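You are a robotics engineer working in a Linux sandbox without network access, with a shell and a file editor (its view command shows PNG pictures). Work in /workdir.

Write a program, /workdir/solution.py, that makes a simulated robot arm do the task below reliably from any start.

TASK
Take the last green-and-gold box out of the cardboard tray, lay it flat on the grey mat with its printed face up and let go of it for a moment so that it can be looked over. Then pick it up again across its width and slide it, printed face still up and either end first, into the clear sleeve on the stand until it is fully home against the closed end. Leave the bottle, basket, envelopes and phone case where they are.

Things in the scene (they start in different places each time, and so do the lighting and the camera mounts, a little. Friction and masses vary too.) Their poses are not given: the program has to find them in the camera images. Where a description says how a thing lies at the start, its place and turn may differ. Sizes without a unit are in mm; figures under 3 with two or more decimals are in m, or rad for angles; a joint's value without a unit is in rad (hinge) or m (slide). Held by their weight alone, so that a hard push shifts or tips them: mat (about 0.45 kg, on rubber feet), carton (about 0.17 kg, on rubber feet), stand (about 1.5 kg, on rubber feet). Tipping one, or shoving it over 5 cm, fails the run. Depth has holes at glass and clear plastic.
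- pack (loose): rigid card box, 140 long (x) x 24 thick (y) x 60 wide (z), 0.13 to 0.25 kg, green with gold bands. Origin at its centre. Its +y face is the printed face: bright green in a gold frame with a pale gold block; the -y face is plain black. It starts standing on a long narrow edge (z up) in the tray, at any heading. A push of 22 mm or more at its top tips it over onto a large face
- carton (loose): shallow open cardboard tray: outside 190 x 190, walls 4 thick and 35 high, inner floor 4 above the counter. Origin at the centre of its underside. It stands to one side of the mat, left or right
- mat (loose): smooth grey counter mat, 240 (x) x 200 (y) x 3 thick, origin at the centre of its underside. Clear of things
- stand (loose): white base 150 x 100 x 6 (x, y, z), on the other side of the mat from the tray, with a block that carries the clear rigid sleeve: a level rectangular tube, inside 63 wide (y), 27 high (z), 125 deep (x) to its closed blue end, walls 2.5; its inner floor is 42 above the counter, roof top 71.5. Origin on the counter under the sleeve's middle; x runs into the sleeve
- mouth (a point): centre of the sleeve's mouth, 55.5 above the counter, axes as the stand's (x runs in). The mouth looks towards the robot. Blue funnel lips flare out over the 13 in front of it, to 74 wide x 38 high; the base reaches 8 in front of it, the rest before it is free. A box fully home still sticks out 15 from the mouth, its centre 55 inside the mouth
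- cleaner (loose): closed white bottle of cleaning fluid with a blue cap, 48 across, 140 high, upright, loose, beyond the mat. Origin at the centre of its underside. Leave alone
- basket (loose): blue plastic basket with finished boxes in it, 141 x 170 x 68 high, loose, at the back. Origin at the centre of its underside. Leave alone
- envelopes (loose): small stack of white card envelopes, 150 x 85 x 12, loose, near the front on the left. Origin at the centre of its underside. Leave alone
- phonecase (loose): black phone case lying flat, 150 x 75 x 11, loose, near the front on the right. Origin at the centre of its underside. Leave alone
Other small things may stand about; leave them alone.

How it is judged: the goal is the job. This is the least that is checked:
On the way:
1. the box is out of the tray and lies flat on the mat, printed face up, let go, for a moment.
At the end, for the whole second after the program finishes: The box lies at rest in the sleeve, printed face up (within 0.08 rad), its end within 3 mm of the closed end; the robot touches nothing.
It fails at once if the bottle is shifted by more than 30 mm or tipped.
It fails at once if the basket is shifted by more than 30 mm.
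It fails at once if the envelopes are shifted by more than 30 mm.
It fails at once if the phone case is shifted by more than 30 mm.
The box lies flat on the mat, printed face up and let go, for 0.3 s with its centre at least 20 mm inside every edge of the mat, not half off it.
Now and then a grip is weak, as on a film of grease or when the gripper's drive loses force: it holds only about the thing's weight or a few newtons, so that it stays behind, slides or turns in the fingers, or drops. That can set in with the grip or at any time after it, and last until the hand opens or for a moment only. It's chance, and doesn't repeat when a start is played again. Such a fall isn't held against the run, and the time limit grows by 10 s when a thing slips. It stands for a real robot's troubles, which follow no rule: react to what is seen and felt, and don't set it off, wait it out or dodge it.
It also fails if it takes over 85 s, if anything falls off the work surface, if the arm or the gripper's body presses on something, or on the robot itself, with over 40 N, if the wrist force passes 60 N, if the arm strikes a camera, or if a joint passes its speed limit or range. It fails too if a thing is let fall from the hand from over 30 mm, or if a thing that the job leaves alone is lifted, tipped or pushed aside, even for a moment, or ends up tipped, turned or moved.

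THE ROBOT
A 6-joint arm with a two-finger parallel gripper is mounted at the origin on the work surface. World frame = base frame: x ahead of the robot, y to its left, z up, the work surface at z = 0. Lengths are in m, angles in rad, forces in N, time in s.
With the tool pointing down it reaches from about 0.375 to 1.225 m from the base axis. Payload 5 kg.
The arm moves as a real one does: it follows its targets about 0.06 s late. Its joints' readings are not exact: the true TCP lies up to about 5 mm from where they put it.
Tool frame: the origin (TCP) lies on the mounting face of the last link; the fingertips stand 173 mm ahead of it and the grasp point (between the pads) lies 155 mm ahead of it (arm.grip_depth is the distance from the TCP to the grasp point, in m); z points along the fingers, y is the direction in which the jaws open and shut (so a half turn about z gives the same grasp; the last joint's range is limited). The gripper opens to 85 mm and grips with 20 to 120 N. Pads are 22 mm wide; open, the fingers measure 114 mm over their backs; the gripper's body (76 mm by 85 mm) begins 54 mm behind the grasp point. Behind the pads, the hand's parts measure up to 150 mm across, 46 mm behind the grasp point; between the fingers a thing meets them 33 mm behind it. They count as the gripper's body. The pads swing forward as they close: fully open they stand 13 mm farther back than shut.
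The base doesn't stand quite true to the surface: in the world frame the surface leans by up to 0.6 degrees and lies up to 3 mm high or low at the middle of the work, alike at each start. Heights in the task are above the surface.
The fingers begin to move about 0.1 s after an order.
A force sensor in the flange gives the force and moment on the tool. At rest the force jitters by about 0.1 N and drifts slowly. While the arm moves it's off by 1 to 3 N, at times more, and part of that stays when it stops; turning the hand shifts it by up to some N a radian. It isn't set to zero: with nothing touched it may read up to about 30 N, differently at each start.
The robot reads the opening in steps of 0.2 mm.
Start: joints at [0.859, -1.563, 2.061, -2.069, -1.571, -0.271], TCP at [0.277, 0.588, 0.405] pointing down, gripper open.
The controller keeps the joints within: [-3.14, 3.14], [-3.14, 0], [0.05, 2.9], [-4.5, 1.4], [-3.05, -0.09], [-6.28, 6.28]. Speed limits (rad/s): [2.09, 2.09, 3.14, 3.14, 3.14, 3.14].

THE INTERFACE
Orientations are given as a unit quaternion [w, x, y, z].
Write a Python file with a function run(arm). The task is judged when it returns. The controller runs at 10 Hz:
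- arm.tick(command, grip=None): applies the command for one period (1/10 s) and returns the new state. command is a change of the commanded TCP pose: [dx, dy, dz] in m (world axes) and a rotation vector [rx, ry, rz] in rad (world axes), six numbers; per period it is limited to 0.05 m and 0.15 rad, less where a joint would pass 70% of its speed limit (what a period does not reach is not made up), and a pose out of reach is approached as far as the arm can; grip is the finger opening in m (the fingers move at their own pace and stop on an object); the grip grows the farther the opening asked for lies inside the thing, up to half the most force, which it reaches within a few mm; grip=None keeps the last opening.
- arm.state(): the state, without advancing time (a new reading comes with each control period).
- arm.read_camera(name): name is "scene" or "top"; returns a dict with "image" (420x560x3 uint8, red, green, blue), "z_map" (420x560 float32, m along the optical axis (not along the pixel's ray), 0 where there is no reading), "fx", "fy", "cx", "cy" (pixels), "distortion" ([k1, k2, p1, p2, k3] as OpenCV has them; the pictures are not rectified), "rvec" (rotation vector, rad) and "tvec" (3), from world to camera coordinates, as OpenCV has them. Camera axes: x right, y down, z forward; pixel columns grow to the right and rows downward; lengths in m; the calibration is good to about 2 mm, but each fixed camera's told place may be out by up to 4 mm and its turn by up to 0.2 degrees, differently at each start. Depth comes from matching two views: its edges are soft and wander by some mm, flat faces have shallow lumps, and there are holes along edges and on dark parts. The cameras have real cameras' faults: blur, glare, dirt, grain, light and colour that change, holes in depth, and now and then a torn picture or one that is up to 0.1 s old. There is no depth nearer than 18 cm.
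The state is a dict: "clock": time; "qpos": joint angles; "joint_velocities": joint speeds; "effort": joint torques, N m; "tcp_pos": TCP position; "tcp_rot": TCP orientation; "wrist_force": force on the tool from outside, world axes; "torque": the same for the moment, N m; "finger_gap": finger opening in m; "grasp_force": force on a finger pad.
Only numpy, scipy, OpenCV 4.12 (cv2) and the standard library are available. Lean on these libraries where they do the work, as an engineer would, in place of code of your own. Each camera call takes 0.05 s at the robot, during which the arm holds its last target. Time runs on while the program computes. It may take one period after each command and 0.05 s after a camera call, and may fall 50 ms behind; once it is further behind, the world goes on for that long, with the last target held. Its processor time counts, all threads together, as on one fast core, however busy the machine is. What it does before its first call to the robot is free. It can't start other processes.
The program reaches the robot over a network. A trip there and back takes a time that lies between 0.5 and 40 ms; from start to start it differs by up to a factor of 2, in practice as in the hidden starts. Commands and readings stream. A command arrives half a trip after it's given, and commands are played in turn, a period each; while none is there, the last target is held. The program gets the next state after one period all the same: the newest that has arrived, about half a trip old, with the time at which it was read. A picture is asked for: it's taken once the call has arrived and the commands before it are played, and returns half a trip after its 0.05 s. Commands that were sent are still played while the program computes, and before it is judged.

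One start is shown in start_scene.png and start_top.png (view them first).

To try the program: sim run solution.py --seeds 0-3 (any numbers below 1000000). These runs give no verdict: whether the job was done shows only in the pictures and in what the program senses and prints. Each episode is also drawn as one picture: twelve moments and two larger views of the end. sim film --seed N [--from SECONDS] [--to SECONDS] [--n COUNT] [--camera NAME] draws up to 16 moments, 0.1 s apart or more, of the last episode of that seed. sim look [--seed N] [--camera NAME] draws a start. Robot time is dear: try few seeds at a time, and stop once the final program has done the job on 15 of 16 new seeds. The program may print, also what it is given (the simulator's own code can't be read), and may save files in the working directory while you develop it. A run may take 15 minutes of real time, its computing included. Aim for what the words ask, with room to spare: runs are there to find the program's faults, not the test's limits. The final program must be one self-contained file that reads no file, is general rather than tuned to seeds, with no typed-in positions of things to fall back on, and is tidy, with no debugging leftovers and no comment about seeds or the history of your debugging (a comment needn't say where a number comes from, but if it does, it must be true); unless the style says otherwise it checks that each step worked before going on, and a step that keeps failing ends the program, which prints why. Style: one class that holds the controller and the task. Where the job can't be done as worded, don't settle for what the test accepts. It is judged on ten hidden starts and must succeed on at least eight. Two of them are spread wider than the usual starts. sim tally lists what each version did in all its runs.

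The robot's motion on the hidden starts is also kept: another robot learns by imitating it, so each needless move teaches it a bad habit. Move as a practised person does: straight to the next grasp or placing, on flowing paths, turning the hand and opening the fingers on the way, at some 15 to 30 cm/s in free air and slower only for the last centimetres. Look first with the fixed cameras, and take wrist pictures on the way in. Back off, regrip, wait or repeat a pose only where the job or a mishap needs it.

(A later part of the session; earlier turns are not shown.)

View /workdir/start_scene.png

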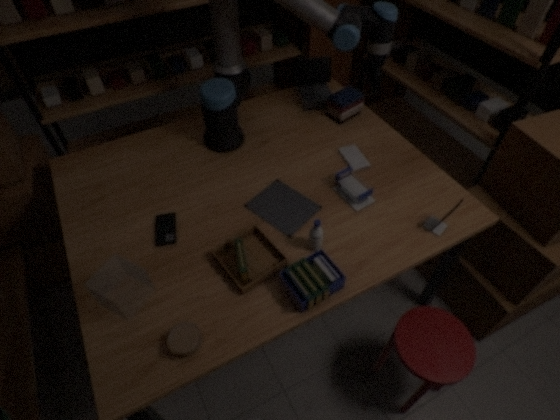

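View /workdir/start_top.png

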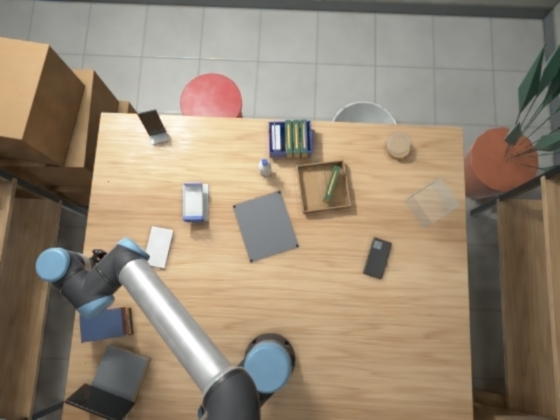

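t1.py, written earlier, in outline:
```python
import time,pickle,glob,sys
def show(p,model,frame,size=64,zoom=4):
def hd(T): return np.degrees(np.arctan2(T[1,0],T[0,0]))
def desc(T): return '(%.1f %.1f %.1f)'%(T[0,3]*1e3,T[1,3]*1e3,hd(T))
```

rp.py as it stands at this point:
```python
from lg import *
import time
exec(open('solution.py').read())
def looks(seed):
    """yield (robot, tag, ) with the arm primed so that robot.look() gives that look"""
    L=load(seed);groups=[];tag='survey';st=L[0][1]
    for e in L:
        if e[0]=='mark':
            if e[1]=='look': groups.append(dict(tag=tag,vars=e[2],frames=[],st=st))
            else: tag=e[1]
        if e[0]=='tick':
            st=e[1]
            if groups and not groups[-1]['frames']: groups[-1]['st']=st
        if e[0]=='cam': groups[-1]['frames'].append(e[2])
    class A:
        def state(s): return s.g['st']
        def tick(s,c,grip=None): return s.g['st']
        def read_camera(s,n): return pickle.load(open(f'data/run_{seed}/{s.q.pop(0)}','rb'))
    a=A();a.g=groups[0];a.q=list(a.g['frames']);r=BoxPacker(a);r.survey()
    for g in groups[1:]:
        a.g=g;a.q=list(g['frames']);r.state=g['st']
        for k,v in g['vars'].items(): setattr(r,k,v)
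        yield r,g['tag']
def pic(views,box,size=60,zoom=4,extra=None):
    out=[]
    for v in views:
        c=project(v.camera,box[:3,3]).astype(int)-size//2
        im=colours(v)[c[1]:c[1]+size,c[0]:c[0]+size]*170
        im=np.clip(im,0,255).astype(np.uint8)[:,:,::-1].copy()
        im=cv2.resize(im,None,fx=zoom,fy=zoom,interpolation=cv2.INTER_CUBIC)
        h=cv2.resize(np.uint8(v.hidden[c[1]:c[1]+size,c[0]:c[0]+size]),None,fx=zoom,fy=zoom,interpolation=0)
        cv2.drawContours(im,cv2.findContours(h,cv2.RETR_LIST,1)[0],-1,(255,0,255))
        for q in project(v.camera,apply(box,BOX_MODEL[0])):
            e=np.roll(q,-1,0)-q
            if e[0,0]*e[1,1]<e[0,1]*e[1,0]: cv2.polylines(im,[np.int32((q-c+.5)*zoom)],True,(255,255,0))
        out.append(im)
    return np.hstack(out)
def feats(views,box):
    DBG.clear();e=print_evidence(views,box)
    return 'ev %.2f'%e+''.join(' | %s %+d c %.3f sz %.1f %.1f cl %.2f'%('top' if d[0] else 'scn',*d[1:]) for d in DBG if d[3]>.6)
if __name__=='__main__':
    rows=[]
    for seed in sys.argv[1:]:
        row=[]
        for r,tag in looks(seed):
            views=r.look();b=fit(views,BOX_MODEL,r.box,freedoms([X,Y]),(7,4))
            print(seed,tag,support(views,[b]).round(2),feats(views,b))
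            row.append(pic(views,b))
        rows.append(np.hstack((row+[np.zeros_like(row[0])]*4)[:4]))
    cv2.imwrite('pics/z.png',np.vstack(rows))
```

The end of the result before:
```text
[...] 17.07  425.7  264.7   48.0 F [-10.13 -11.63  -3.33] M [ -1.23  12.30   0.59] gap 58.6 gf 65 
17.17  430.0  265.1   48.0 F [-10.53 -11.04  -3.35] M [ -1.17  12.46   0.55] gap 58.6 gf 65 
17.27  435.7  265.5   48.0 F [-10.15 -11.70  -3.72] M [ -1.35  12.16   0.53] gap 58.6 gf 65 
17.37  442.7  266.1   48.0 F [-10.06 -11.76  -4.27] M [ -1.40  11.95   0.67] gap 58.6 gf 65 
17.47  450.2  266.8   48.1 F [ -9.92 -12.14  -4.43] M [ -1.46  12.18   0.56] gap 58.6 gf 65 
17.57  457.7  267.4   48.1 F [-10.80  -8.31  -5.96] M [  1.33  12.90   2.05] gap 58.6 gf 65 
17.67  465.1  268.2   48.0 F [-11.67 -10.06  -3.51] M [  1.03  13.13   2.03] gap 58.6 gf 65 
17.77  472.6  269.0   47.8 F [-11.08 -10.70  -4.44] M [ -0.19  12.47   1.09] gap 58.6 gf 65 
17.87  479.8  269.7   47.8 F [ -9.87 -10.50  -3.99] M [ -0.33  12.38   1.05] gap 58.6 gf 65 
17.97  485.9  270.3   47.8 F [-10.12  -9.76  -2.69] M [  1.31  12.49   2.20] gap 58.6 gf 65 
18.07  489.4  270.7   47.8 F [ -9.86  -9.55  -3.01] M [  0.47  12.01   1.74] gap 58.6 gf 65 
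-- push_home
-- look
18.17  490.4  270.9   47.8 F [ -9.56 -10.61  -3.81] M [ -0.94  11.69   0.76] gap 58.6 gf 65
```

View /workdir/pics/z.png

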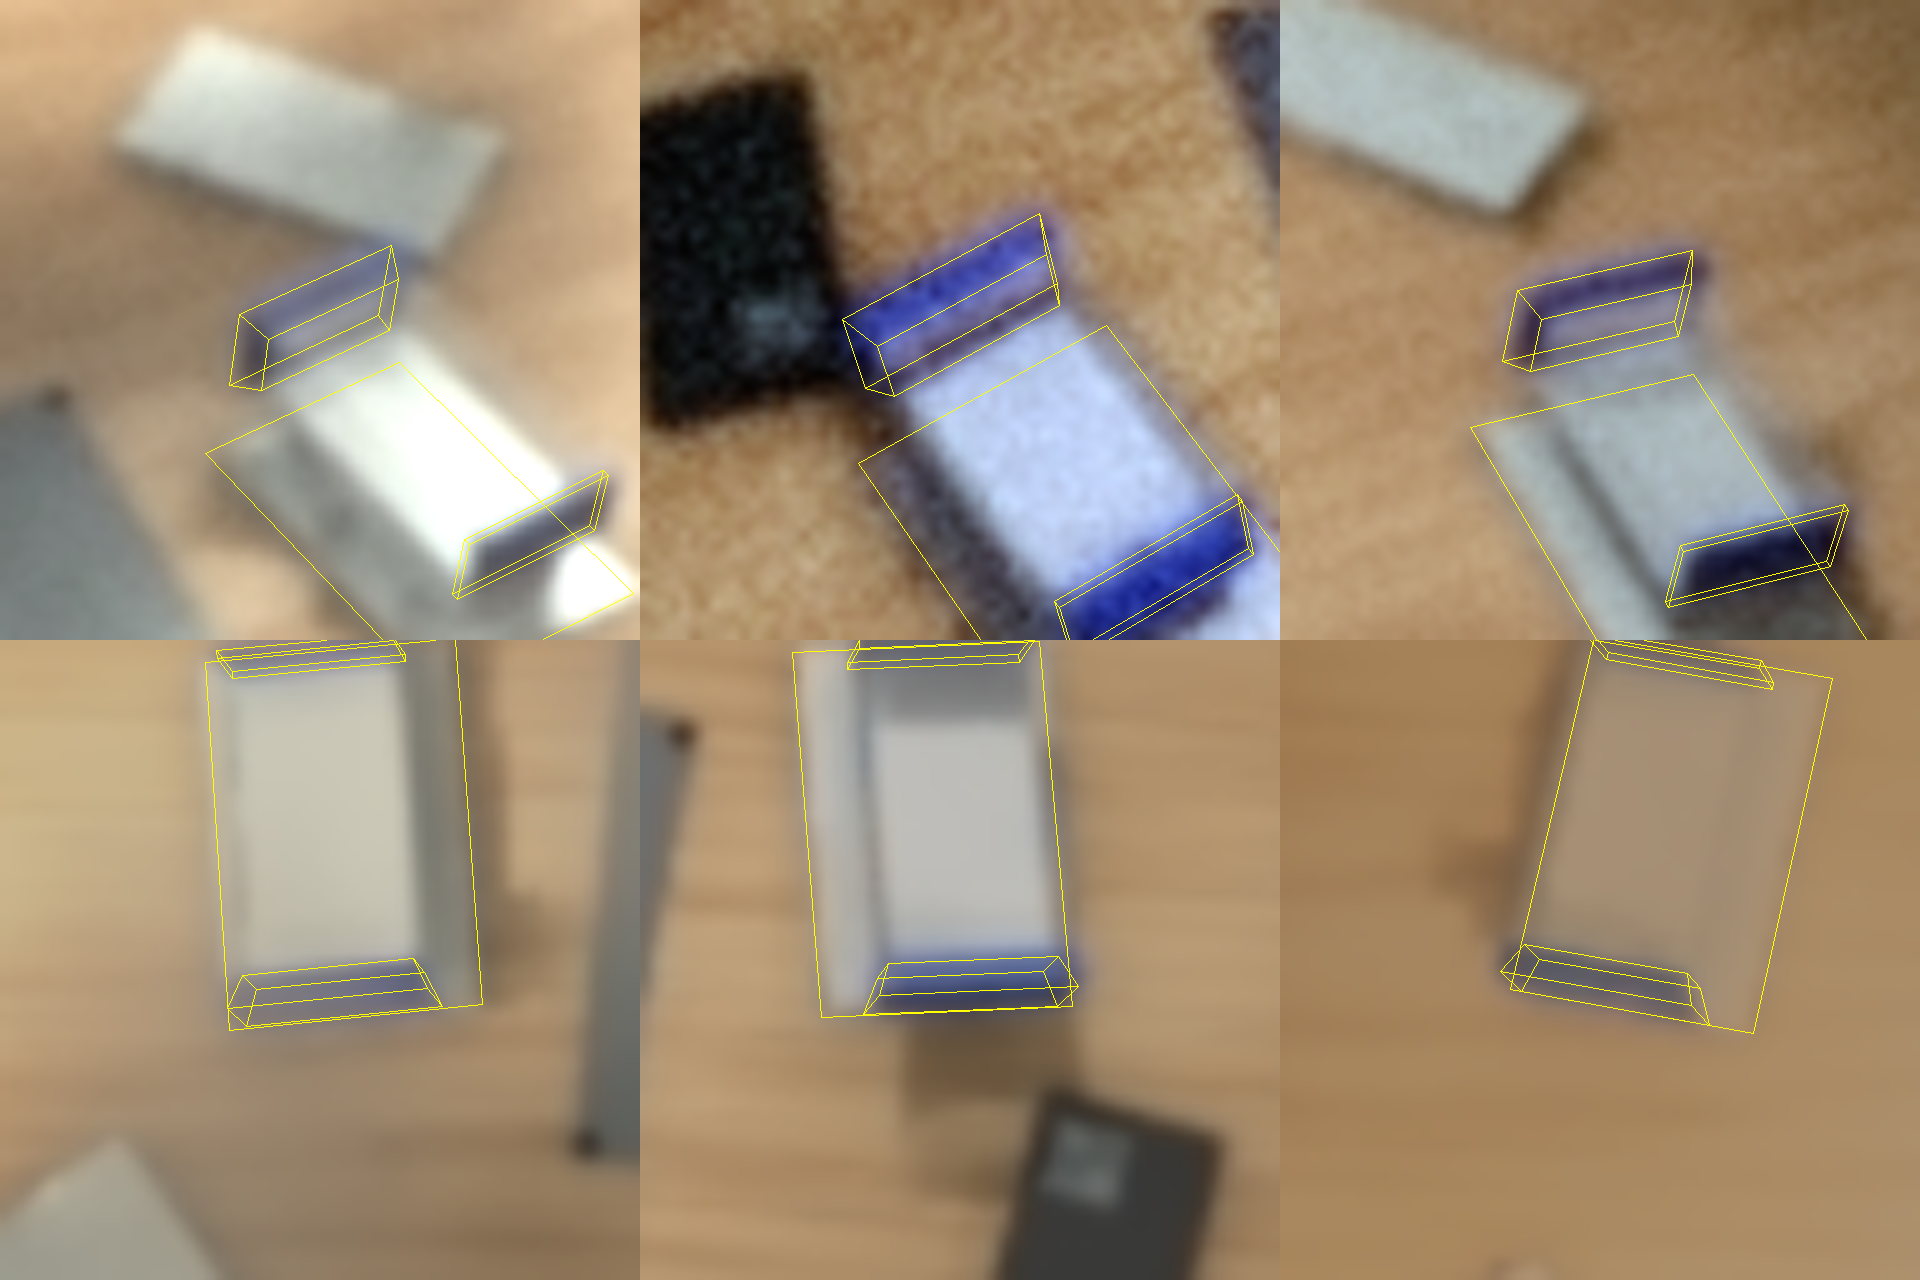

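```bash
cd /workdir; cat > t6.py <<'E'
from rp import *
import glob
class Fake:
    def __init__(s,d): s.d=d;s.st=dict(d['state']);s.i=0
    def state(s): return s.st
    def tick(s,c,grip=None): return s.st
    def read_camera(s,n): s.i+=1;return s.d[n][s.i%4]
names='bx0 bx1 bw bz ey ez0 ez1 et iy iz oy oz lx basex blurT blurS'.split()
p0=np.array([-62.5,62.5,31,42,34,39.5,71.5,3,32.5,14.5,38,20,13,4.5,9,9.])
def model(p):
    bx0,bx1,bw,bz,ey,ez0,ez1,et,iy,iz,oy,oz,lx,basex=p[:14]/1000
    rim=lambda x,y,z:MOUTH+np.array([[x,-y,-z],[x,y,-z],[x,y,z],[x,-y,z]])
    inner,outer=rim(0,iy,iz),rim(-lx,oy,oz)
    lips=[np.array([inner[i],outer[i],outer[i-1],inner[i-1]]) for i in range(4)]
    base=cuboid([.15,.1,.006],[basex,0,.003]);block=cuboid([bx1-bx0,2*bw,bz-.006],[(bx0+bx1)/2,0,(bz+.006)/2])
    end=cuboid([et,2*ey,ez1-ez0],[.0625+et/2,0,(ez0+ez1)/2])
    return [np.array(l) for l in (base[4:5],block,end,lips,[l[::-1] for l in lips])]
D=[]
for f in sorted(glob.glob('data/s_*.pkl')):
    r=BoxPacker(Fake(pickle.load(open(f,'rb'))));r.survey();v=r.look(4)
    for w in v: w.camera.backdrop=None;w.camera.shift=w.camera.shifts[0]
    D.append([v,[r.stand,r.stand],r.stand])
p=p0.copy()
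for it in range(5):
    M=model(p);P=[]
    for d in D:
        for i in range(2):
            BLUR=float(p[15-i]/10);d[1][i]=fit([d[0][i]],M,d[1][i],ON_TABLE,(4,));pa=make_patches([d[0][i]],M,[d[1][i]],4)[0]
            P.append((pa,d[1][i],i,misfit(pa,M,d[1][i]).std()))
    def res(q):
        global BLUR
        M=model(q);o=[]
        for pa,T,i,sd in P:
            BLUR=float(q[15-i]/10);o.append((misfit(pa,M,T)/sd).ravel()[::1])
        return np.concatenate(o)
    d=np.array([[*within(x[1][1],x[1][0][:3,3])[:2]*1e3,np.degrees(turn_between(x[1][1],x[1][0])[2]),*within(x[2],x[1][1][:3,3])[:2]*1e3,np.degrees(turn_between(x[2],x[1][1])[2]),x[2][1,3]] for x in D])
    print(np.mean([x[3] for x in P]),'L',d[d[:,-1]>0,:-1].mean(0).round(1),d[d[:,-1]>0,:-1].std(0).round(1),'R',d[d[:,-1]<0,:-1].mean(0).round(1),d[d[:,-1]<0,:-1].std(0).round(1))
    p=least_squares(lambda q:res(q-200),p+200,diff_step=1e-3,max_nfev=4).x-200
    print(dict(zip(names,p.round(1).tolist())))
E
python3 t6.py
```

```text
0.035702877 L [-0.6  1.4 -0.4  0.3  0.8  0. ] [1.4 2.5 0.5 0.7 1.1 0.3] R [ 0.   1.2 -0.6  0.1 -0.4  0.2] [1.8 2.3 0.5 1.4 1.5 0.4]
{'bx0': -62.5, 'bx1': 62.5, 'bw': 31.0, 'bz': 42.0, 'ey': 34.0, 'ez0': 39.5, 'ez1': 71.5, 'et': 3.0, 'iy': 32.5, 'iz': 14.5, 'oy': 38.0, 'oz': 20.0, 'lx': 13.0, 'basex': 4.5, 'blurT': 9.0, 'blurS': 9.0}
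0.035561275 L [-0.7  1.5 -0.4  0.4  1.   0. ] [1.7 2.9 0.5 0.8 1.4 0.4] R [ 0.3  1.4 -0.7 -0.2 -0.4  0.2] [2.5 2.8 0.7 2.1 1.9 0.5]
{'bx0': -62.5, 'bx1': 62.5, 'bw': 31.0, 'bz': 42.0, 'ey': 34.0, 'ez0': 39.5, 'ez1': 71.5, 'et': 3.0, 'iy': 32.5, 'iz': 14.5, 'oy': 38.0, 'oz': 20.0, 'lx': 13.0, 'basex': 4.5, 'blurT': 9.0, 'blurS': 9.0}
0.03552726 L [-0.8  1.4 -0.3  0.4  1.1  0. ] [1.8 3.  0.5 0.8 1.5 0.4] R [ 0.5  1.4 -0.7 -0.4 -0.4  0.2] [3.  2.9 0.8 2.5 2.  0.6]
{'bx0': -62.5, 'bx1': 62.5, 'bw': 31.0, 'bz': 42.0, 'ey': 34.0, 'ez0': 39.5, 'ez1': 71.5, 'et': 3.0, 'iy': 32.5, 'iz': 14.5, 'oy': 38.0, 'oz': 20.0, 'lx': 13.0, 'basex': 4.5, 'blurT': 9.0, 'blurS': 9.0}
0.03550944 L [-0.8  1.4 -0.3  0.4  1.1  0. ] [1.8 3.1 0.5 0.8 1.5 0.5] R [ 0.6  1.4 -0.7 -0.5 -0.4  0.2] [3.4 3.  0.8 2.9 2.1 0.7]
{'bx0': -62.5, 'bx1': 62.5, 'bw': 31.0, 'bz': 42.0, 'ey': 34.0, 'ez0': 39.5, 'ez1': 71.5, 'et': 3.0, 'iy': 32.5, 'iz': 14.5, 'oy': 38.0, 'oz': 20.0, 'lx': 13.0, 'basex': 4.5, 'blurT': 9.0, 'blurS': 9.0}
0.035499558 L [-0.8  1.4 -0.3  0.4  1.1  0. ] [1.8 3.1 0.5 0.8 1.5 0.5] R [ 0.8  1.4 -0.7 -0.7 -0.4  0.2] [3.6 3.1 0.9 3.2 2.2 0.7]
{'bx0': -62.5, 'bx1': 62.5, 'bw': 31.0, 'bz': 42.0, 'ey': 34.0, 'ez0': 39.5, 'ez1': 71.5, 'et': 3.0, 'iy': 32.5, 'iz': 14.5, 'oy': 38.0, 'oz': 20.0, 'lx': 13.0, 'basex': 4.5, 'blurT': 9.0, 'blurS': 9.0}
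```

```bash
cd /workdir; python3 - <<'E'
s=open('t6.py').read()
s=s.replace("p=least_squares(lambda q:res(q-200),p+200,diff_step=1e-3,max_nfev=4).x-200","""for k in range(3):
        r0=res(p);J=np.array([(res(p+.2*e)-r0)/.2 for e in np.eye(len(p))]);p=p-np.clip(np.linalg.solve(J@J.T+30*np.eye(len(p)),J@r0),-3,3)""")
s=s.replace("range(5)","range(7)")
open('t6.py','w').write(s)
E
python3 t6.py
```

```text
0.035702877 L [-0.6  1.4 -0.4  0.3  0.8  0. ] [1.4 2.5 0.5 0.7 1.1 0.3] R [ 0.   1.2 -0.6  0.1 -0.4  0.2] [1.8 2.3 0.5 1.4 1.5 0.4]
{'bx0': -62.4, 'bx1': 64.3, 'bw': 33.3, 'bz': 46.8, 'ey': 33.6, 'ez0': 37.5, 'ez1': 74.5, 'et': 4.5, 'iy': 34.2, 'iz': 16.0, 'oy': 37.6, 'oz': 16.1, 'lx': 14.4, 'basex': 3.8, 'blurT': 9.0, 'blurS': 9.0}
0.034168404 L [-0.4  0.9 -0.4  0.2  0.8  0.1] [2.1 2.9 0.5 0.9 1.3 0.3] R [ 0.6  1.  -0.5 -0.2 -0.4  0.1] [2.6 2.8 0.7 2.1 1.9 0.6]
{'bx0': -62.6, 'bx1': 68.4, 'bw': 34.0, 'bz': 47.8, 'ey': 33.6, 'ez0': 36.5, 'ez1': 75.3, 'et': 5.1, 'iy': 34.5, 'iz': 16.5, 'oy': 37.2, 'oz': 15.0, 'lx': 15.1, 'basex': 3.5, 'blurT': 9.0, 'blurS': 9.0}
0.03364442 L [-0.2  0.7 -0.3  0.1  0.8  0.1] [2.8 3.1 0.4 1.1 1.4 0.3] R [ 0.9  0.8 -0.3 -0.3 -0.3  0.1] [3.2 3.  0.8 2.6 2.1 0.6]
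{'bx0': -62.8, 'bx1': 73.2, 'bw': 34.1, 'bz': 48.3, 'ey': 33.6, 'ez0': 35.0, 'ez1': 75.6, 'et': 5.5, 'iy': 34.5, 'iz': 16.7, 'oy': 36.7, 'oz': 14.7, 'lx': 15.6, 'basex': 3.2, 'blurT': 9.0, 'blurS': 9.0}
0.033137374 L [-0.1  0.7 -0.3  0.1  0.8  0.2] [3.1 3.1 0.4 1.3 1.4 0.3] R [ 1.   0.8 -0.3 -0.2 -0.3  0. ] [3.6 3.1 0.8 3.  2.3 0.7]
{'bx0': -62.6, 'bx1': 75.3, 'bw': 34.2, 'bz': 48.6, 'ey': 33.6, 'ez0': 33.7, 'ez1': 75.6, 'et': 5.7, 'iy': 34.5, 'iz': 16.8, 'oy': 36.4, 'oz': 14.6, 'lx': 16.0, 'basex': 3.1, 'blurT': 9.0, 'blurS': 9.0}
0.032999523 L [-0.2  0.7 -0.4  0.2  0.7  0.2] [3.1 2.9 0.4 1.3 1.3 0.4] R [ 1.   0.7 -0.2 -0.2 -0.3  0. ] [3.7 3.1 0.8 3.1 2.3 0.7]
{'bx0': -61.8, 'bx1': 75.6, 'bw': 34.2, 'bz': 48.7, 'ey': 33.6, 'ez0': 33.2, 'ez1': 75.7, 'et': 5.7, 'iy': 34.6, 'iz': 16.8, 'oy': 36.2, 'oz': 14.3, 'lx': 16.4, 'basex': 3.1, 'blurT': 9.0, 'blurS': 9.0}
0.032965656 L [-0.3  0.8 -0.4  0.2  0.5  0.2] [3.1 2.7 0.4 1.4 1.2 0.3] R [ 1.   0.7 -0.2 -0.2 -0.3 -0. ] [3.8 3.2 0.8 3.2 2.4 0.7]
{'bx0': -60.7, 'bx1': 75.6, 'bw': 34.2, 'bz': 48.8, 'ey': 33.6, 'ez0': 33.0, 'ez1': 75.6, 'et': 5.7, 'iy': 34.6, 'iz': 16.7, 'oy': 36.0, 'oz': 14.1, 'lx': 16.7, 'basex': 3.1, 'blurT': 9.0, 'blurS': 9.0}
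0.032952275 L [-0.3  0.8 -0.4  0.2  0.5  0.2] [3.1 2.6 0.4 1.4 1.2 0.3] R [ 0.9  0.7 -0.2 -0.1 -0.3 -0. ] [3.9 3.2 0.9 3.3 2.4 0.7]
{'bx0': -59.1, 'bx1': 75.7, 'bw': 34.2, 'bz': 49.1, 'ey': 33.6, 'ez0': 33.0, 'ez1': 75.6, 'et': 5.6, 'iy': 34.5, 'iz': 16.5, 'oy': 35.9, 'oz': 14.0, 'lx': 17.1, 'basex': 3.1, 'blurT': 9.0, 'blurS': 9.0}
```

```bash
cd /workdir; cat > t7.py <<'E'
import pickle,glob
exec(open('solution.py').read())
class Fake:
    def __init__(s,d): s.d=d;s.st=dict(d['state']);s.i=0
    def state(s): return s.st
    def tick(s,c,grip=None): return s.st
    def read_camera(s,n): s.i+=1;return s.d[n][s.i%4]
def model():
    rim=lambda x,y,z:MOUTH+np.array([[x,-y,-z],[x,y,-z],[x,y,z],[x,-y,z]])
    inner,outer=rim(0,.034,.016),rim(-.013,.0385,.0205)
    lips=[np.array([inner[i],outer[i],outer[i-1],inner[i-1]]) for i in range(4)]
    base=cuboid([.15,.1,.006],[.0045,0,.003]);block=cuboid([.125,.068,.036],[0,0,.024])
    end=cuboid([.004,.068,.032],MOUTH+.127*X)
    return [np.array(l) for l in (base[4:5],block,end,lips,[l[::-1] for l in lips])]
M=model()
D=[]
for f in sorted(glob.glob('data/s_*.pkl')):
    r=BoxPacker(Fake(pickle.load(open(f,'rb'))));r.survey();v=r.look(4)
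    for w in v: w.camera.backdrop=None;w.camera.shift=w.camera.shifts[0]
    D.append([v,r.stand])
mp=make_patches;dr=draw
INV=np.linalg.inv(OPPONENT.T)
def variant(kind,tie,blur):
    global make_patches,draw,BLUR
    BLUR=blur
    def m2(*a):
        P=mp(*a)
        for p in P:
            rgb=p.values@INV
            if kind=='hue': p.values=np.float32(p.values[:,1:]/(rgb.mean(1,keepdims=True)+.2))
            if kind=='blue': p.values=np.float32(np.maximum((rgb[:,2:]-rgb[:,:2].mean(1,keepdims=True))/(rgb.mean(1,keepdims=True)+.2),0))
            if kind=='lin': p.values=p.values[:,1:]
        return P
    def d2(c,m,f,px):
        s=dr(c,m,f,px)
        if tie==1: return np.array([s[:7].sum(0),s[7:13].sum(0),s[13:].sum(0)])
        if tie==2: return np.vstack([s[:7],s[7:13].sum(0),s[13:].sum(0)])
        return s
    make_patches,draw=m2,d2
    d=[]
    for v,st in D:
        T=[fit([w],M,st,ON_TABLE,(6,4,4)) for w in v]
        d.append([*within(T[1],T[0][:3,3])[:2]*1e3,np.degrees(turn_between(T[1],T[0])[2]),*within(st,T[1][:3,3])[:2]*1e3,np.degrees(turn_between(st,T[1])[2]),st[1,3]])
    d=np.array(d);L=d[:,-1]>0;d=d[:,:-1]
    print(kind,tie,blur,'L',d[L].mean(0).round(1),d[L].std(0).round(1),'R',d[~L].mean(0).round(1),d[~L].std(0).round(1),'top',d[[0,7,11],4:].round(1).tolist())
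for k in ('all','lin','hue','blue'):
    for tie in (0,1,2):
        if k=='all' and tie==1: continue
        for b in (.9,1.3):
            if tie or b==.9: variant(k,tie,b)
E
python3 t7.py
```

```text
all 0 0.9 L [-1.4  2.6 -0.4  0.2  0.8  0.2] [1.8 2.3 0.4 0.8 1.4 0.2] R [ 0.4  0.8 -0.4 -0.5  0.1  0. ] [3.2 2.6 0.8 2.6 1.6 0.6] top [[0.6, -0.3], [1.2, -0.3], [0.6, 0.4]]
all 2 0.9 L [-0.5  2.3 -0.7  0.8  0.9  0.4] [1.8 2.3 0.3 0.9 1.4 0.3] R [ 0.3  0.8 -0.4  0.1  0.2 -0.1] [2.4 2.5 0.8 2.  1.5 0.5] top [[0.6, -0.3], [1.1, -0.2], [1.1, 0.4]]
all 2 1.3 L [-0.6  3.1 -0.8  1.   0.2  0.3] [1.9 2.3 0.5 1.1 1.3 0.3] R [ 0.3  0.3 -0.4  0.3  0.6 -0.1] [2.4 2.8 0.9 1.9 1.8 0.5] top [[-0.3, -0.2], [1.4, -0.3], [0.9, 0.4]]
lin 0 0.9 L [-1.5  0.7 -0.9  1.2  1.   0.3] [1.7 2.  0.6 1.1 2.  0.5] R [-1.1  1.3 -0.4  1.3 -0.2 -0.1] [1.7 2.3 0.6 1.1 2.6 0.6] top [[-1.5, 1.1], [-0.8, 0.1], [2.5, 0.4]]
lin 1 0.9 L [-4.3  1.9 -1.6  1.6  1.5  0.2] [1.7 2.  0.5 1.3 2.  0.5] R [-4.   2.  -0.8  1.9 -0.6  0.1] [1.9 2.1 0.7 1.2 2.6 0.7] top [[-0.9, 0.7], [-1.3, 0.4], [3.9, 0.3]]
lin 1 1.3 L [-4.3  2.4 -2.1  1.8  1.1  0.3] [1.7 1.9 0.6 1.2 1.8 0.5] R [-3.9  1.4 -0.7  2.1 -0.1 -0.1] [1.8 2.1 0.9 1.1 2.5 0.7] top [[-1.1, 1.3], [-1.0, 0.0], [3.0, 0.2]]
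lin 2 0.9 L [-3.8  1.5 -1.4  1.5  1.2  0.3] [1.6 2.1 0.7 1.3 2.  0.5] R [-3.9  1.5 -0.5  1.8 -0.3 -0.1] [1.8 2.2 0.7 1.2 2.6 0.7] top [[-1.3, 1.0], [-1.0, 0.1], [3.4, 0.4]]
lin 2 1.3 L [-4.   2.  -1.8  1.7  1.   0.4] [1.6 2.  0.7 1.1 1.7 0.5] R [-3.9  1.2 -0.5  2.1 -0.1 -0.2] [1.8 2.1 0.9 1.1 2.4 0.7] top [[-1.1, 1.3], [-0.8, -0.0], [2.6, 0.3]]
hue 0 0.9 L [-1.8  0.5 -0.5  1.1  1.4  0.2] [2.1 1.9 0.7 1.1 1.4 0.4] R [-1.3  1.4 -0.7  1.4 -0.3  0. ] [1.8 2.  0.5 1.1 1.9 0.5] top [[-0.2, 0.7], [-0.4, 0.1], [2.9, 0.0]]
hue 1 0.9 L [-3.   1.6 -1.1  1.5  1.7  0. ] [1.8 1.8 0.6 1.  1.2 0.3] R [-2.6  2.  -1.   1.9 -0.6  0.2] [2.2 1.8 0.6 1.1 1.8 0.7] top [[0.3, 0.3], [-0.9, 0.5], [3.1, 0.0]]
hue 1 1.3 L [-3.1  2.3 -1.7  1.7  1.3  0.2] [1.8 1.8 0.6 1.  1.3 0.3] R [-2.7  1.5 -0.9  2.  -0.2  0. ] [2.2 1.9 0.8 1.  1.9 0.7] top [[-0.1, 0.6], [-0.6, 0.2], [3.0, 0.1]]
hue 2 0.9 L [-2.7  1.3 -1.   1.5  1.4  0.1] [1.7 1.9 0.6 1.1 1.4 0.3] R [-2.5  1.6 -0.8  1.9 -0.4  0.1] [2.1 1.9 0.6 1.1 1.8 0.6] top [[-0.1, 0.6], [-0.7, 0.2], [3.0, 0.1]]
hue 2 1.3 L [-2.9  2.  -1.5  1.7  1.2  0.3] [1.7 1.8 0.7 1.  1.3 0.3] R [-2.6  1.3 -0.8  2.  -0.2 -0. ] [2.1 1.9 0.7 1.1 1.9 0.7] top [[-0.2, 0.8], [-0.5, 0.1], [2.8, 0.1]]
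blue 0 0.9 L [-3.8 -2.7  1.5  0.7  0.8  0.1] [3.2 2.6 3.  2.4 2.  0.9] R [-4.9  0.3  0.2  2.6 -1.  -0.1] [3.6 3.  1.6 2.2 3.2 1.7] top [[-0.2, 0.8], [-1.4, -0.6], [0.0, 0.0]]
blue 1 0.9 L [-3.8 -1.6  1.   0.6  1.   0.2] [2.8 4.7 5.2 1.8 1.6 0.8] R [-3.3  0.6 -0.5  1.5 -0.5  0.3] [2.6 1.9 1.6 0.9 2.4 1.6] top [[-0.8, 0.3], [-2.0, 0.7], [0.0, 0.0]]
blue 1 1.3 L [-3.9 -0.4 -0.1  0.6  0.7  0.4] [2.9 4.4 5.1 1.8 1.6 0.7] R [-3.2  0.8 -0.6  1.4 -0.4  0.1] [2.6 2.4 1.5 0.9 2.9 1.6] top [[-1.4, 0.6], [-1.8, 0.1], [0.0, 0.0]]
blue 2 0.9 L [-3.3 -3.4  2.3  0.6  0.9  0.2] [2.3 3.6 4.  1.8 1.6 0.8] R [-3.1  0.4 -0.4  1.5 -0.5  0.3] [2.4 1.7 1.5 0.9 2.2 1.5] top [[-0.9, 0.4], [-2.0, 0.6], [0.0, 0.0]]
blue 2 1.3 L [-3.2 -2.6  1.5  0.7  0.6  0.4] [2.4 3.5 3.8 1.9 1.6 0.9] R [-2.9  0.2 -0.4  1.5 -0.3  0.2] [2.4 1.6 1.3 0.9 2.3 1.3] top [[-1.4, 0.6], [-1.7, 0.0], [0.0, 0.0]]
```

```bash
cd /workdir; cat > t8.py <<'E'
from rp import *
import rp
from t1 import show
rng=np.random.default_rng(0);rows=[]
def show(p,model,frame,size=56,zoom=5):
    p.weights=np.ones_like(p.weights);m=misfit(p,model,frame)
    inv=np.linalg.inv(OPPONENT.T);c=p.pixels.mean(0).astype(int)-size//2;q=np.clip(p.pixels.astype(int)-c,0,size-1)
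    out=[]
    for v in (p.values@inv,(p.values-m)@inv,m@inv*4+.7):
        im=np.zeros((size,size,3));im[q[:,1],q[:,0]]=v
        out.append(cv2.resize(np.clip(im*170,0,255).astype(np.uint8)[:,:,::-1],None,fx=zoom,fy=zoom,interpolation=cv2.INTER_NEAREST))
    return np.hstack(out)
for seed in sys.argv[1:]:
    k=0
    for r,tag in looks(seed):
        k+=1
        if k!=3: continue
        v=r.look()
        for model,b0 in ((BOX_MODEL,r.box),(STAND_MODEL,r.stand)):
          if model is STAND_MODEL:
            for w in v: w.images=((w.camera.backdrop+WOOD)/w.gain)[None];w.camera.backdrop=None;w.hidden[:]=False;w.heights[:]=0
          row=[]
          for w in v:
            o=[]
            for i in range(8):
                b=fit([w],model,moved(b0,np.r_[rng.normal(0,.003,2),0],rng.normal(0,.03)*Z),ON_TABLE,(6,4));o.append([*((b-b0)[:3,3]@r.stand[:3,:2]*1e3),np.degrees(turn_between(b0,b)[2])])
            print(seed,np.mean(o,0).round(1),np.std(o,0).round(2));row.append(show(make_patches([w],model,[b],4)[0],model,b))
          rows.append(np.hstack(row))
        break
cv2.imwrite('pics/z.png',np.vstack(rows))
E
python3 t8.py 0 7 11
```

View /workdir/pics/z.png

```text
0 [-2.5  2.6 -0.2] [0.25 0.13 0.2 ]
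0 [-0.2 -0.3 -1.4] [0.03 0.02 0.05]
0 [ 1.7 -1.1 -0.8] [2.06 5.3  0.57]
0 [ 0.  -0.4 -0. ] [0.04 0.51 0.06]
7 [-1.3  3.3 -0.1] [0.18 0.01 0.06]
7 [-2.5 -1.3  1.5] [0.03 0.08 0.08]
7 [-0.2 -1.2  0.2] [0.16 0.37 0.33]
7 [0.  0.6 0.1] [0.15 0.27 0.11]
11 [ 3.6 -4.8  1.9] [0.16 0.09 0.13]
11 [ 3.4 -4.5  1.9] [0.04 0.12 0.04]
11 [ 0.   1.8 -0.9] [0.38 0.99 0.14]
11 [-0.  -0.6 -0.2] [0.09 0.21 0.08]
```

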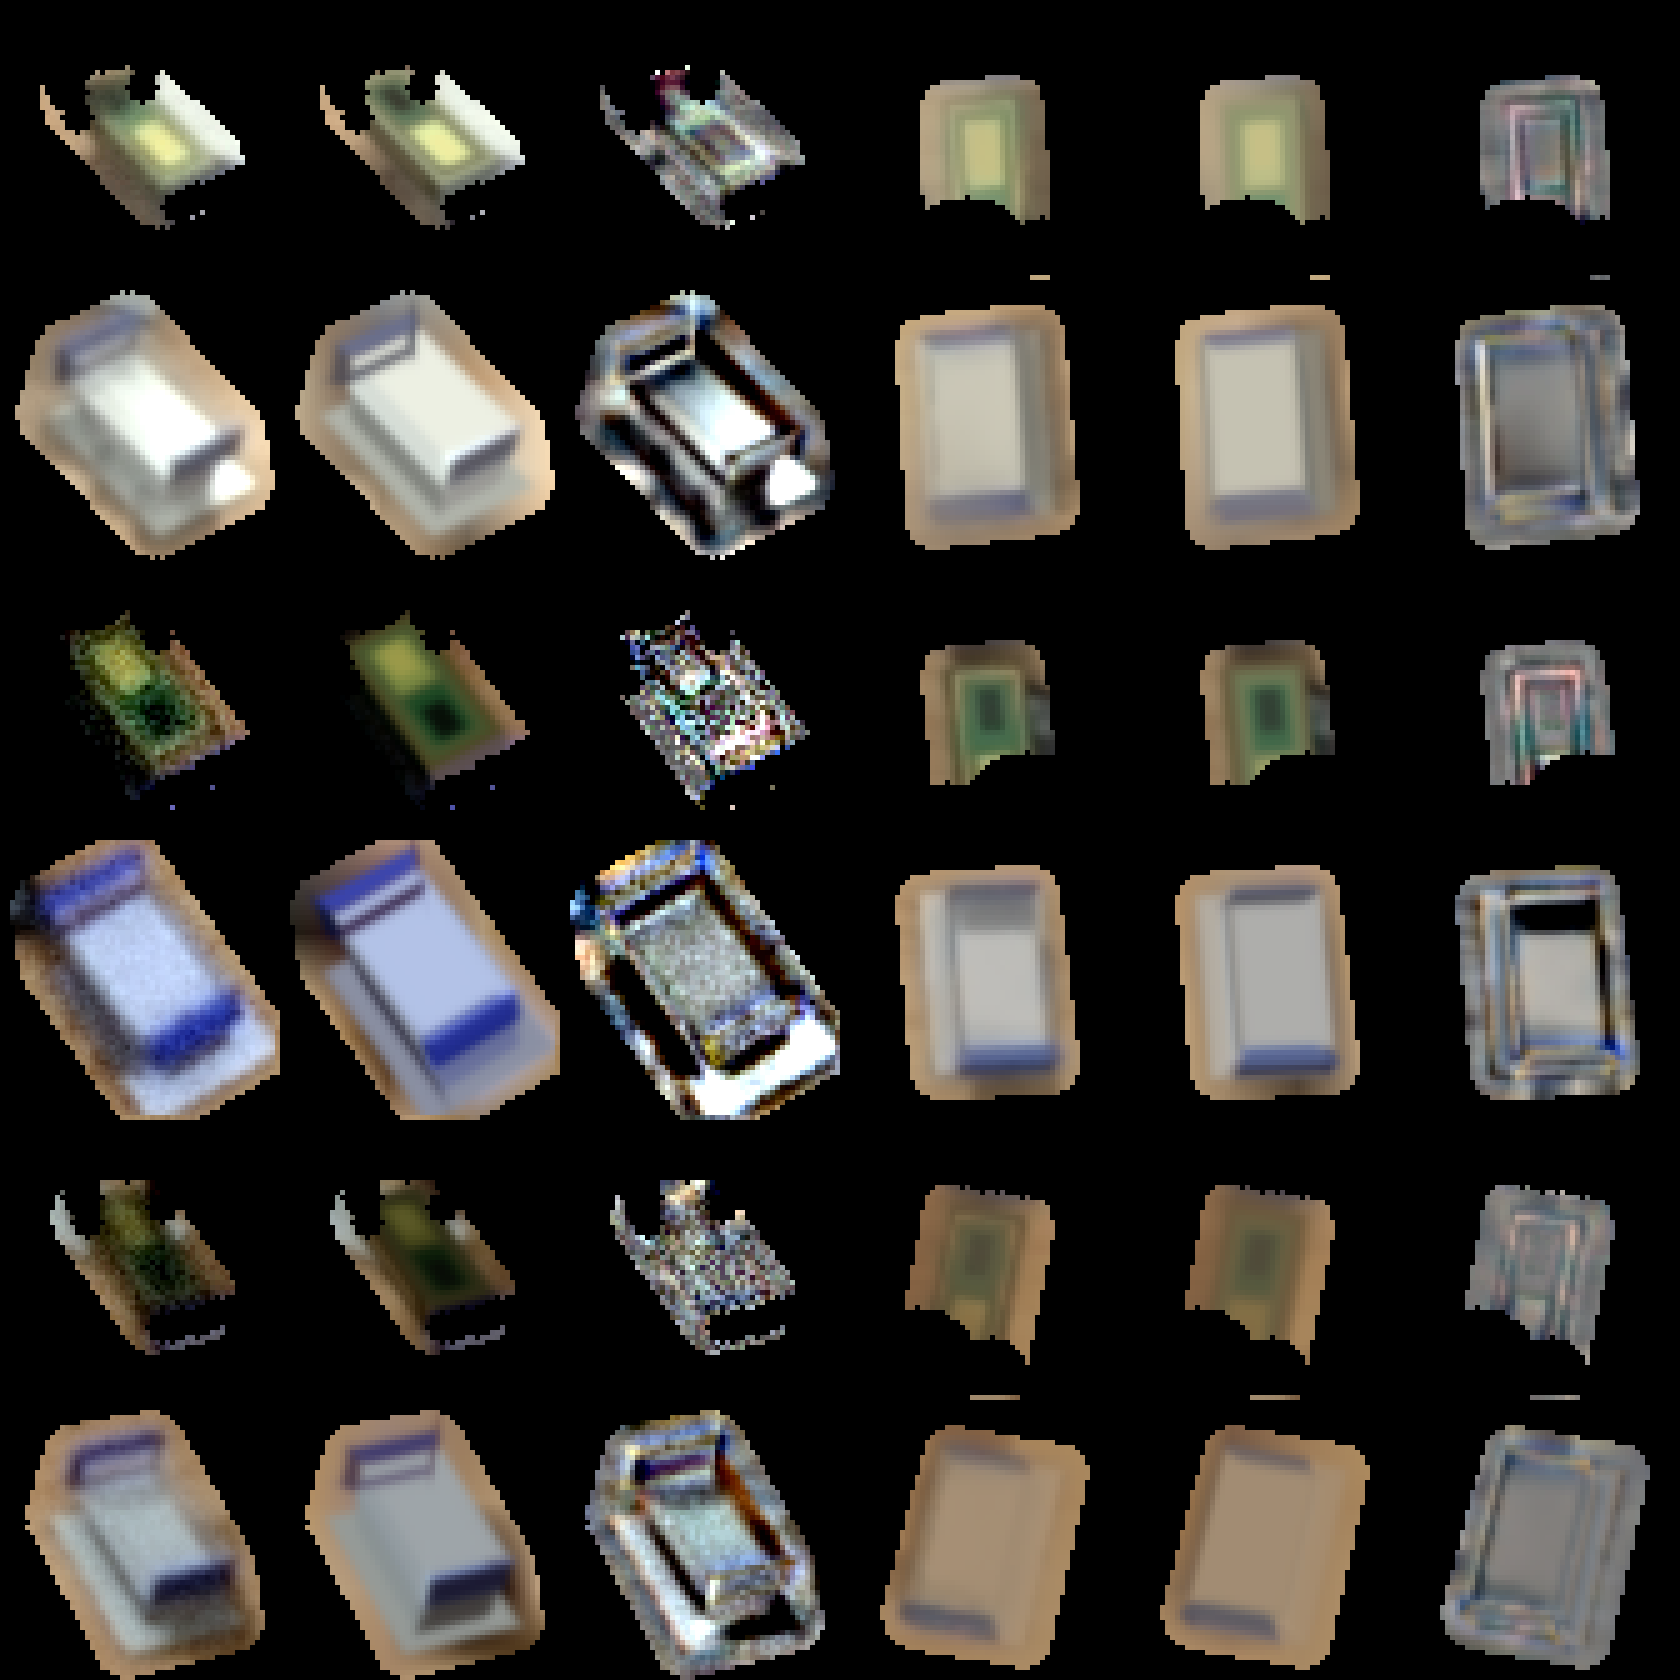

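```bash
cd /workdir; cat > t9.py <<'E'
import glob
exec(open('rp.py').read().split("if __name__")[0])
class Fake:
    def __init__(s,d): s.d=d;s.st=dict(d['state']);s.i=0
    def state(s): return s.st
    def tick(s,c,grip=None): return s.st
    def read_camera(s,n): s.i+=1;return s.d[n][s.i%4]
def opt(model,p,names,D,its=4,report=None):
    global BLUR
    for it in range(its):
        M=model(p);P=[]
        for d in D:
            for i in range(2):
                BLUR=float(p[-1-i]/10);d[1][i]=fit([d[0][i]],M,d[1][i],ON_TABLE,(4,));pa=make_patches([d[0][i]],M,[d[1][i]],4)
                if pa:P.append((pa[0],d[1][i],i,misfit(pa[0],M,d[1][i]).std()))
        def res(q):
            global BLUR
            M=model(q);o=[]
            for pa,T,i,sd in P:
                BLUR=float(q[-1-i]/10);o.append((misfit(pa,M,T)/sd).ravel())
            return np.concatenate(o)
        d=np.array([[*((x[1][0]-x[1][1])[:2,3]*1e3),np.degrees(turn_between(x[1][1],x[1][0])[2]),*((x[1][1]-x[2])[:2,3]*1e3),np.degrees(turn_between(x[2],x[1][1])[2]),x[2][1,3]] for x in D])
        print('%.4f'%np.mean([x[3] for x in P]),'L',d[d[:,-1]>0,:-1].mean(0).round(1),d[d[:,-1]>0,:-1].std(0).round(1),'R',d[d[:,-1]<0,:-1].mean(0).round(1),d[d[:,-1]<0,:-1].std(0).round(1))
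        for k in range(3):
            r0=res(p);J=np.array([(res(p+.2*e)-r0)/.2 for e in np.eye(len(p))]);p=p-np.clip(np.linalg.solve(J@J.T+10*np.eye(len(p)),J@r0),-2,2)
        print(dict(zip(names.split(),p.round(1).tolist())))
def bm(p):
    fx,fz,px,pz,gc,gl,gw,dc,dl,dw,sl,sw=p[:12]/1000
    stripes=[quad(side*WIDTH/2*Z,sl*X,side*sw*Y) for side in (1,-1)]
    f=lambda c,l,w,ends:[quad(side*THICKNESS/2*Y+end*c*X,l*X,-side*w*Z) for side in (1,-1) for end in ends]
    return [np.array(l) for l in (cuboid(BOX),stripes+f(0,fx,fz,[1]),f(0,px,pz,[1]),f(gc,gl,gw,[1,-1]),f(dc,dl,dw,[1,-1]))]
D=[]
for seed in (0,7,11):
    k=0
    for r,tag in looks(seed):
        k+=1
        if k in(1,2,3):
            import copy
            v=r.look()
            for w in v:w.camera=copy.copy(w.camera)
            b=fit(v,BOX_MODEL,r.box,ON_TABLE);D.append([v,[b,b],b])
opt(bm,np.array([64,25,60,21,28,25,14,34,16,9,50,3,9,9.]),'fx fz px pz gc gl gw dc dl dw sl sw bT bS',D)
def sm(p):
    bx0,bx1,bw,bz,ey,ez0,ez1,et,iy,iz,oy,oz,lx=p[:13]/1000
    rim=lambda x,y,z:MOUTH+np.array([[x,-y,-z],[x,y,-z],[x,y,z],[x,-y,z]])
    inner,outer=rim(0,iy,iz),rim(-lx,oy,oz)
    lips=[np.array([inner[i],outer[i],outer[i-1],inner[i-1]]) for i in range(4)]
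    base=cuboid([.15,.1,.006],[.0045,0,.003]);block=cuboid([bx1-bx0,2*bw,bz-.006],[(bx0+bx1)/2,0,(bz+.006)/2])
    end=cuboid([et,2*ey,ez1-ez0],[.0625+et/2,0,(ez0+ez1)/2])
    return [np.array(l) for l in (base[4:5],block,end,lips,[l[::-1] for l in lips])]
D=[];BLUR=.9
for f in sorted(glob.glob('data/s_*.pkl')):
    r=BoxPacker(Fake(pickle.load(open(f,'rb'))));r.survey();v=r.look(4)
    for w in v: w.camera.backdrop=None;w.camera.shift=w.camera.shifts[0]
    D.append([v,[r.stand,r.stand],r.stand])
mp=make_patches;INV=np.linalg.inv(OPPONENT.T)
def make_patches(*a):
    P=mp(*a)
    for p in P: p.values=np.float32(p.values[:,1:]/(p.values[:,:1]/.75+.2))
    return P
opt(sm,np.array([-62.5,62.5,34,42,34,39.5,71.5,3,34,16,38,20,13,9,9.]),'bx0 bx1 bw bz ey ez0 ez1 et iy iz oy oz lx bT bS',D,5)
for i in (0,7,11): print([(within(D[i][2],T[:3,3])[:2]*1e3).round(1) for T in D[i][1]],[np.degrees(turn_between(D[i][2],T)[2]).round(1) for T in D[i][1]])
E
python3 t9.py
```

```text
0.0273 L [ 0.8  2.1  0.3 -0.7 -1.3 -0.3] [2.3 1.2 0.5 1.5 0.8 0.4] R [-1.3  1.8 -0.2  0.3 -1.2  1. ] [1.6 1.8 1.7 0.6 0.9 1.4]
{'fx': 63.2, 'fz': 23.5, 'px': 59.0, 'pz': 20.9, 'gc': 26.4, 'gl': 25.5, 'gw': 13.7, 'dc': 33.2, 'dl': 15.9, 'dw': 7.7, 'sl': 49.4, 'sw': 4.7, 'bT': 10.9, 'bS': 13.5}
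0.0264 L [ 1.   2.6 -0.1 -0.4 -1.6  0.1] [2.9 1.4 0.6 1.4 1.  0.5] R [-2.1  2.1 -0.4  0.3 -1.4  1.1] [1.3 1.6 1.7 0.6 0.9 1.5]
{'fx': 63.5, 'fz': 23.7, 'px': 58.8, 'pz': 20.6, 'gc': 25.9, 'gl': 25.5, 'gw': 13.9, 'dc': 33.2, 'dl': 15.8, 'dw': 7.1, 'sl': 48.1, 'sw': 7.0, 'bT': 11.1, 'bS': 15.7}
0.0262 L [ 1.3  2.7 -0.1 -0.2 -1.6  0.3] [3.6 1.4 0.6 1.5 1.  0.7] R [-2.7  2.2 -0.5  0.2 -1.4  1.1] [1.  1.4 1.7 0.6 0.9 1.5]
{'fx': 63.6, 'fz': 23.7, 'px': 58.7, 'pz': 20.4, 'gc': 25.5, 'gl': 25.5, 'gw': 14.0, 'dc': 33.2, 'dl': 15.8, 'dw': 6.8, 'sl': 46.6, 'sw': 8.6, 'bT': 11.2, 'bS': 16.8}
0.0261 L [ 1.7  2.6 -0.  -0.1 -1.7  0.3] [4.3 1.5 0.7 1.5 1.  0.8] R [-3.   2.2 -0.5  0.1 -1.5  1.1] [1.  1.3 1.7 0.6 0.9 1.5]
{'fx': 63.6, 'fz': 23.7, 'px': 58.7, 'pz': 20.2, 'gc': 25.3, 'gl': 25.6, 'gw': 14.1, 'dc': 33.2, 'dl': 15.8, 'dw': 6.6, 'sl': 45.0, 'sw': 9.7, 'bT': 11.2, 'bS': 17.4}
0.0166 L [-1.3  0.6 -0.3  1.1  0.9  0.1] [1.6 1.5 0.5 0.9 1.  0.3] R [-0.8  1.1 -0.5  1.  -0.3  0. ] [1.4 1.7 0.5 0.8 1.6 0.4]
{'bx0': -60.6, 'bx1': 61.1, 'bw': 32.7, 'bz': 48.0, 'ey': 31.5, 'ez0': 44.8, 'ez1': 71.6, 'et': 3.4, 'iy': 35.1, 'iz': 16.0, 'oy': 36.6, 'oz': 17.3, 'lx': 11.5, 'bT': 15.0, 'bS': 15.0}
0.0126 L [-1.2  0.6 -0.4  1.3  1.2  0.2] [1.5 1.6 0.5 0.9 1.3 0.4] R [-1.   0.9 -0.4  1.4 -0.3 -0. ] [1.8 2.  0.6 1.  1.9 0.5]
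{'bx0': -61.3, 'bx1': 59.5, 'bw': 33.4, 'bz': 52.4, 'ey': 31.7, 'ez0': 46.4, 'ez1': 71.4, 'et': 3.5, 'iy': 36.6, 'iz': 13.2, 'oy': 37.0, 'oz': 20.1, 'lx': 11.3, 'bT': 17.2, 'bS': 18.7}
0.0121 L [-1.   0.3 -0.4  1.4  1.2  0.2] [1.3 1.5 0.4 0.8 1.3 0.4] R [-1.1  0.6 -0.2  1.7 -0.3 -0. ] [2.  2.1 0.7 1.1 2.  0.6]
{'bx0': -62.0, 'bx1': 59.2, 'bw': 33.7, 'bz': 54.5, 'ey': 31.7, 'ez0': 46.8, 'ez1': 71.1, 'et': 3.5, 'iy': 36.9, 'iz': 13.1, 'oy': 37.0, 'oz': 20.9, 'lx': 11.4, 'bT': 17.4, 'bS': 19.1}
0.0121 L [-0.9  0.1 -0.4  1.5  1.1  0.3] [1.3 1.4 0.4 0.8 1.3 0.4] R [-1.1  0.3 -0.1  1.8 -0.3 -0. ] [2.  2.2 0.7 1.1 2.1 0.6]
{'bx0': -62.1, 'bx1': 58.9, 'bw': 33.8, 'bz': 55.6, 'ey': 31.7, 'ez0': 47.0, 'ez1': 71.0, 'et': 3.5, 'iy': 37.0, 'iz': 13.2, 'oy': 37.0, 'oz': 21.2, 'lx': 11.4, 'bT': 17.5, 'bS': 19.2}
0.0121 L [-0.7  0.  -0.4  1.5  1.   0.3] [1.3 1.4 0.3 0.8 1.3 0.4] R [-1.1  0.2 -0.1  1.8 -0.3 -0. ] [2.  2.2 0.7 1.1 2.1 0.6]
{'bx0': -62.1, 'bx1': 58.7, 'bw': 33.8, 'bz': 56.1, 'ey': 31.7, 'ez0': 47.2, 'ez1': 70.9, 'et': 3.5, 'iy': 37.1, 'iz': 13.3, 'oy': 37.1, 'oz': 21.4, 'lx': 11.5, 'bT': 17.5, 'bS': 19.2}
[array([1.9, 3.5]), array([ 0.9, -0. ])] [np.float64(-0.2), np.float64(0.9)]
[array([ 2.3, -2.5]), array([ 1.6, -0.2])] [np.float64(0.3), np.float64(-0.1)]
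[array([0.7, 2. ]), array([-0.1,  3. ])] [np.float64(-0.0), np.float64(-0.1)]
```

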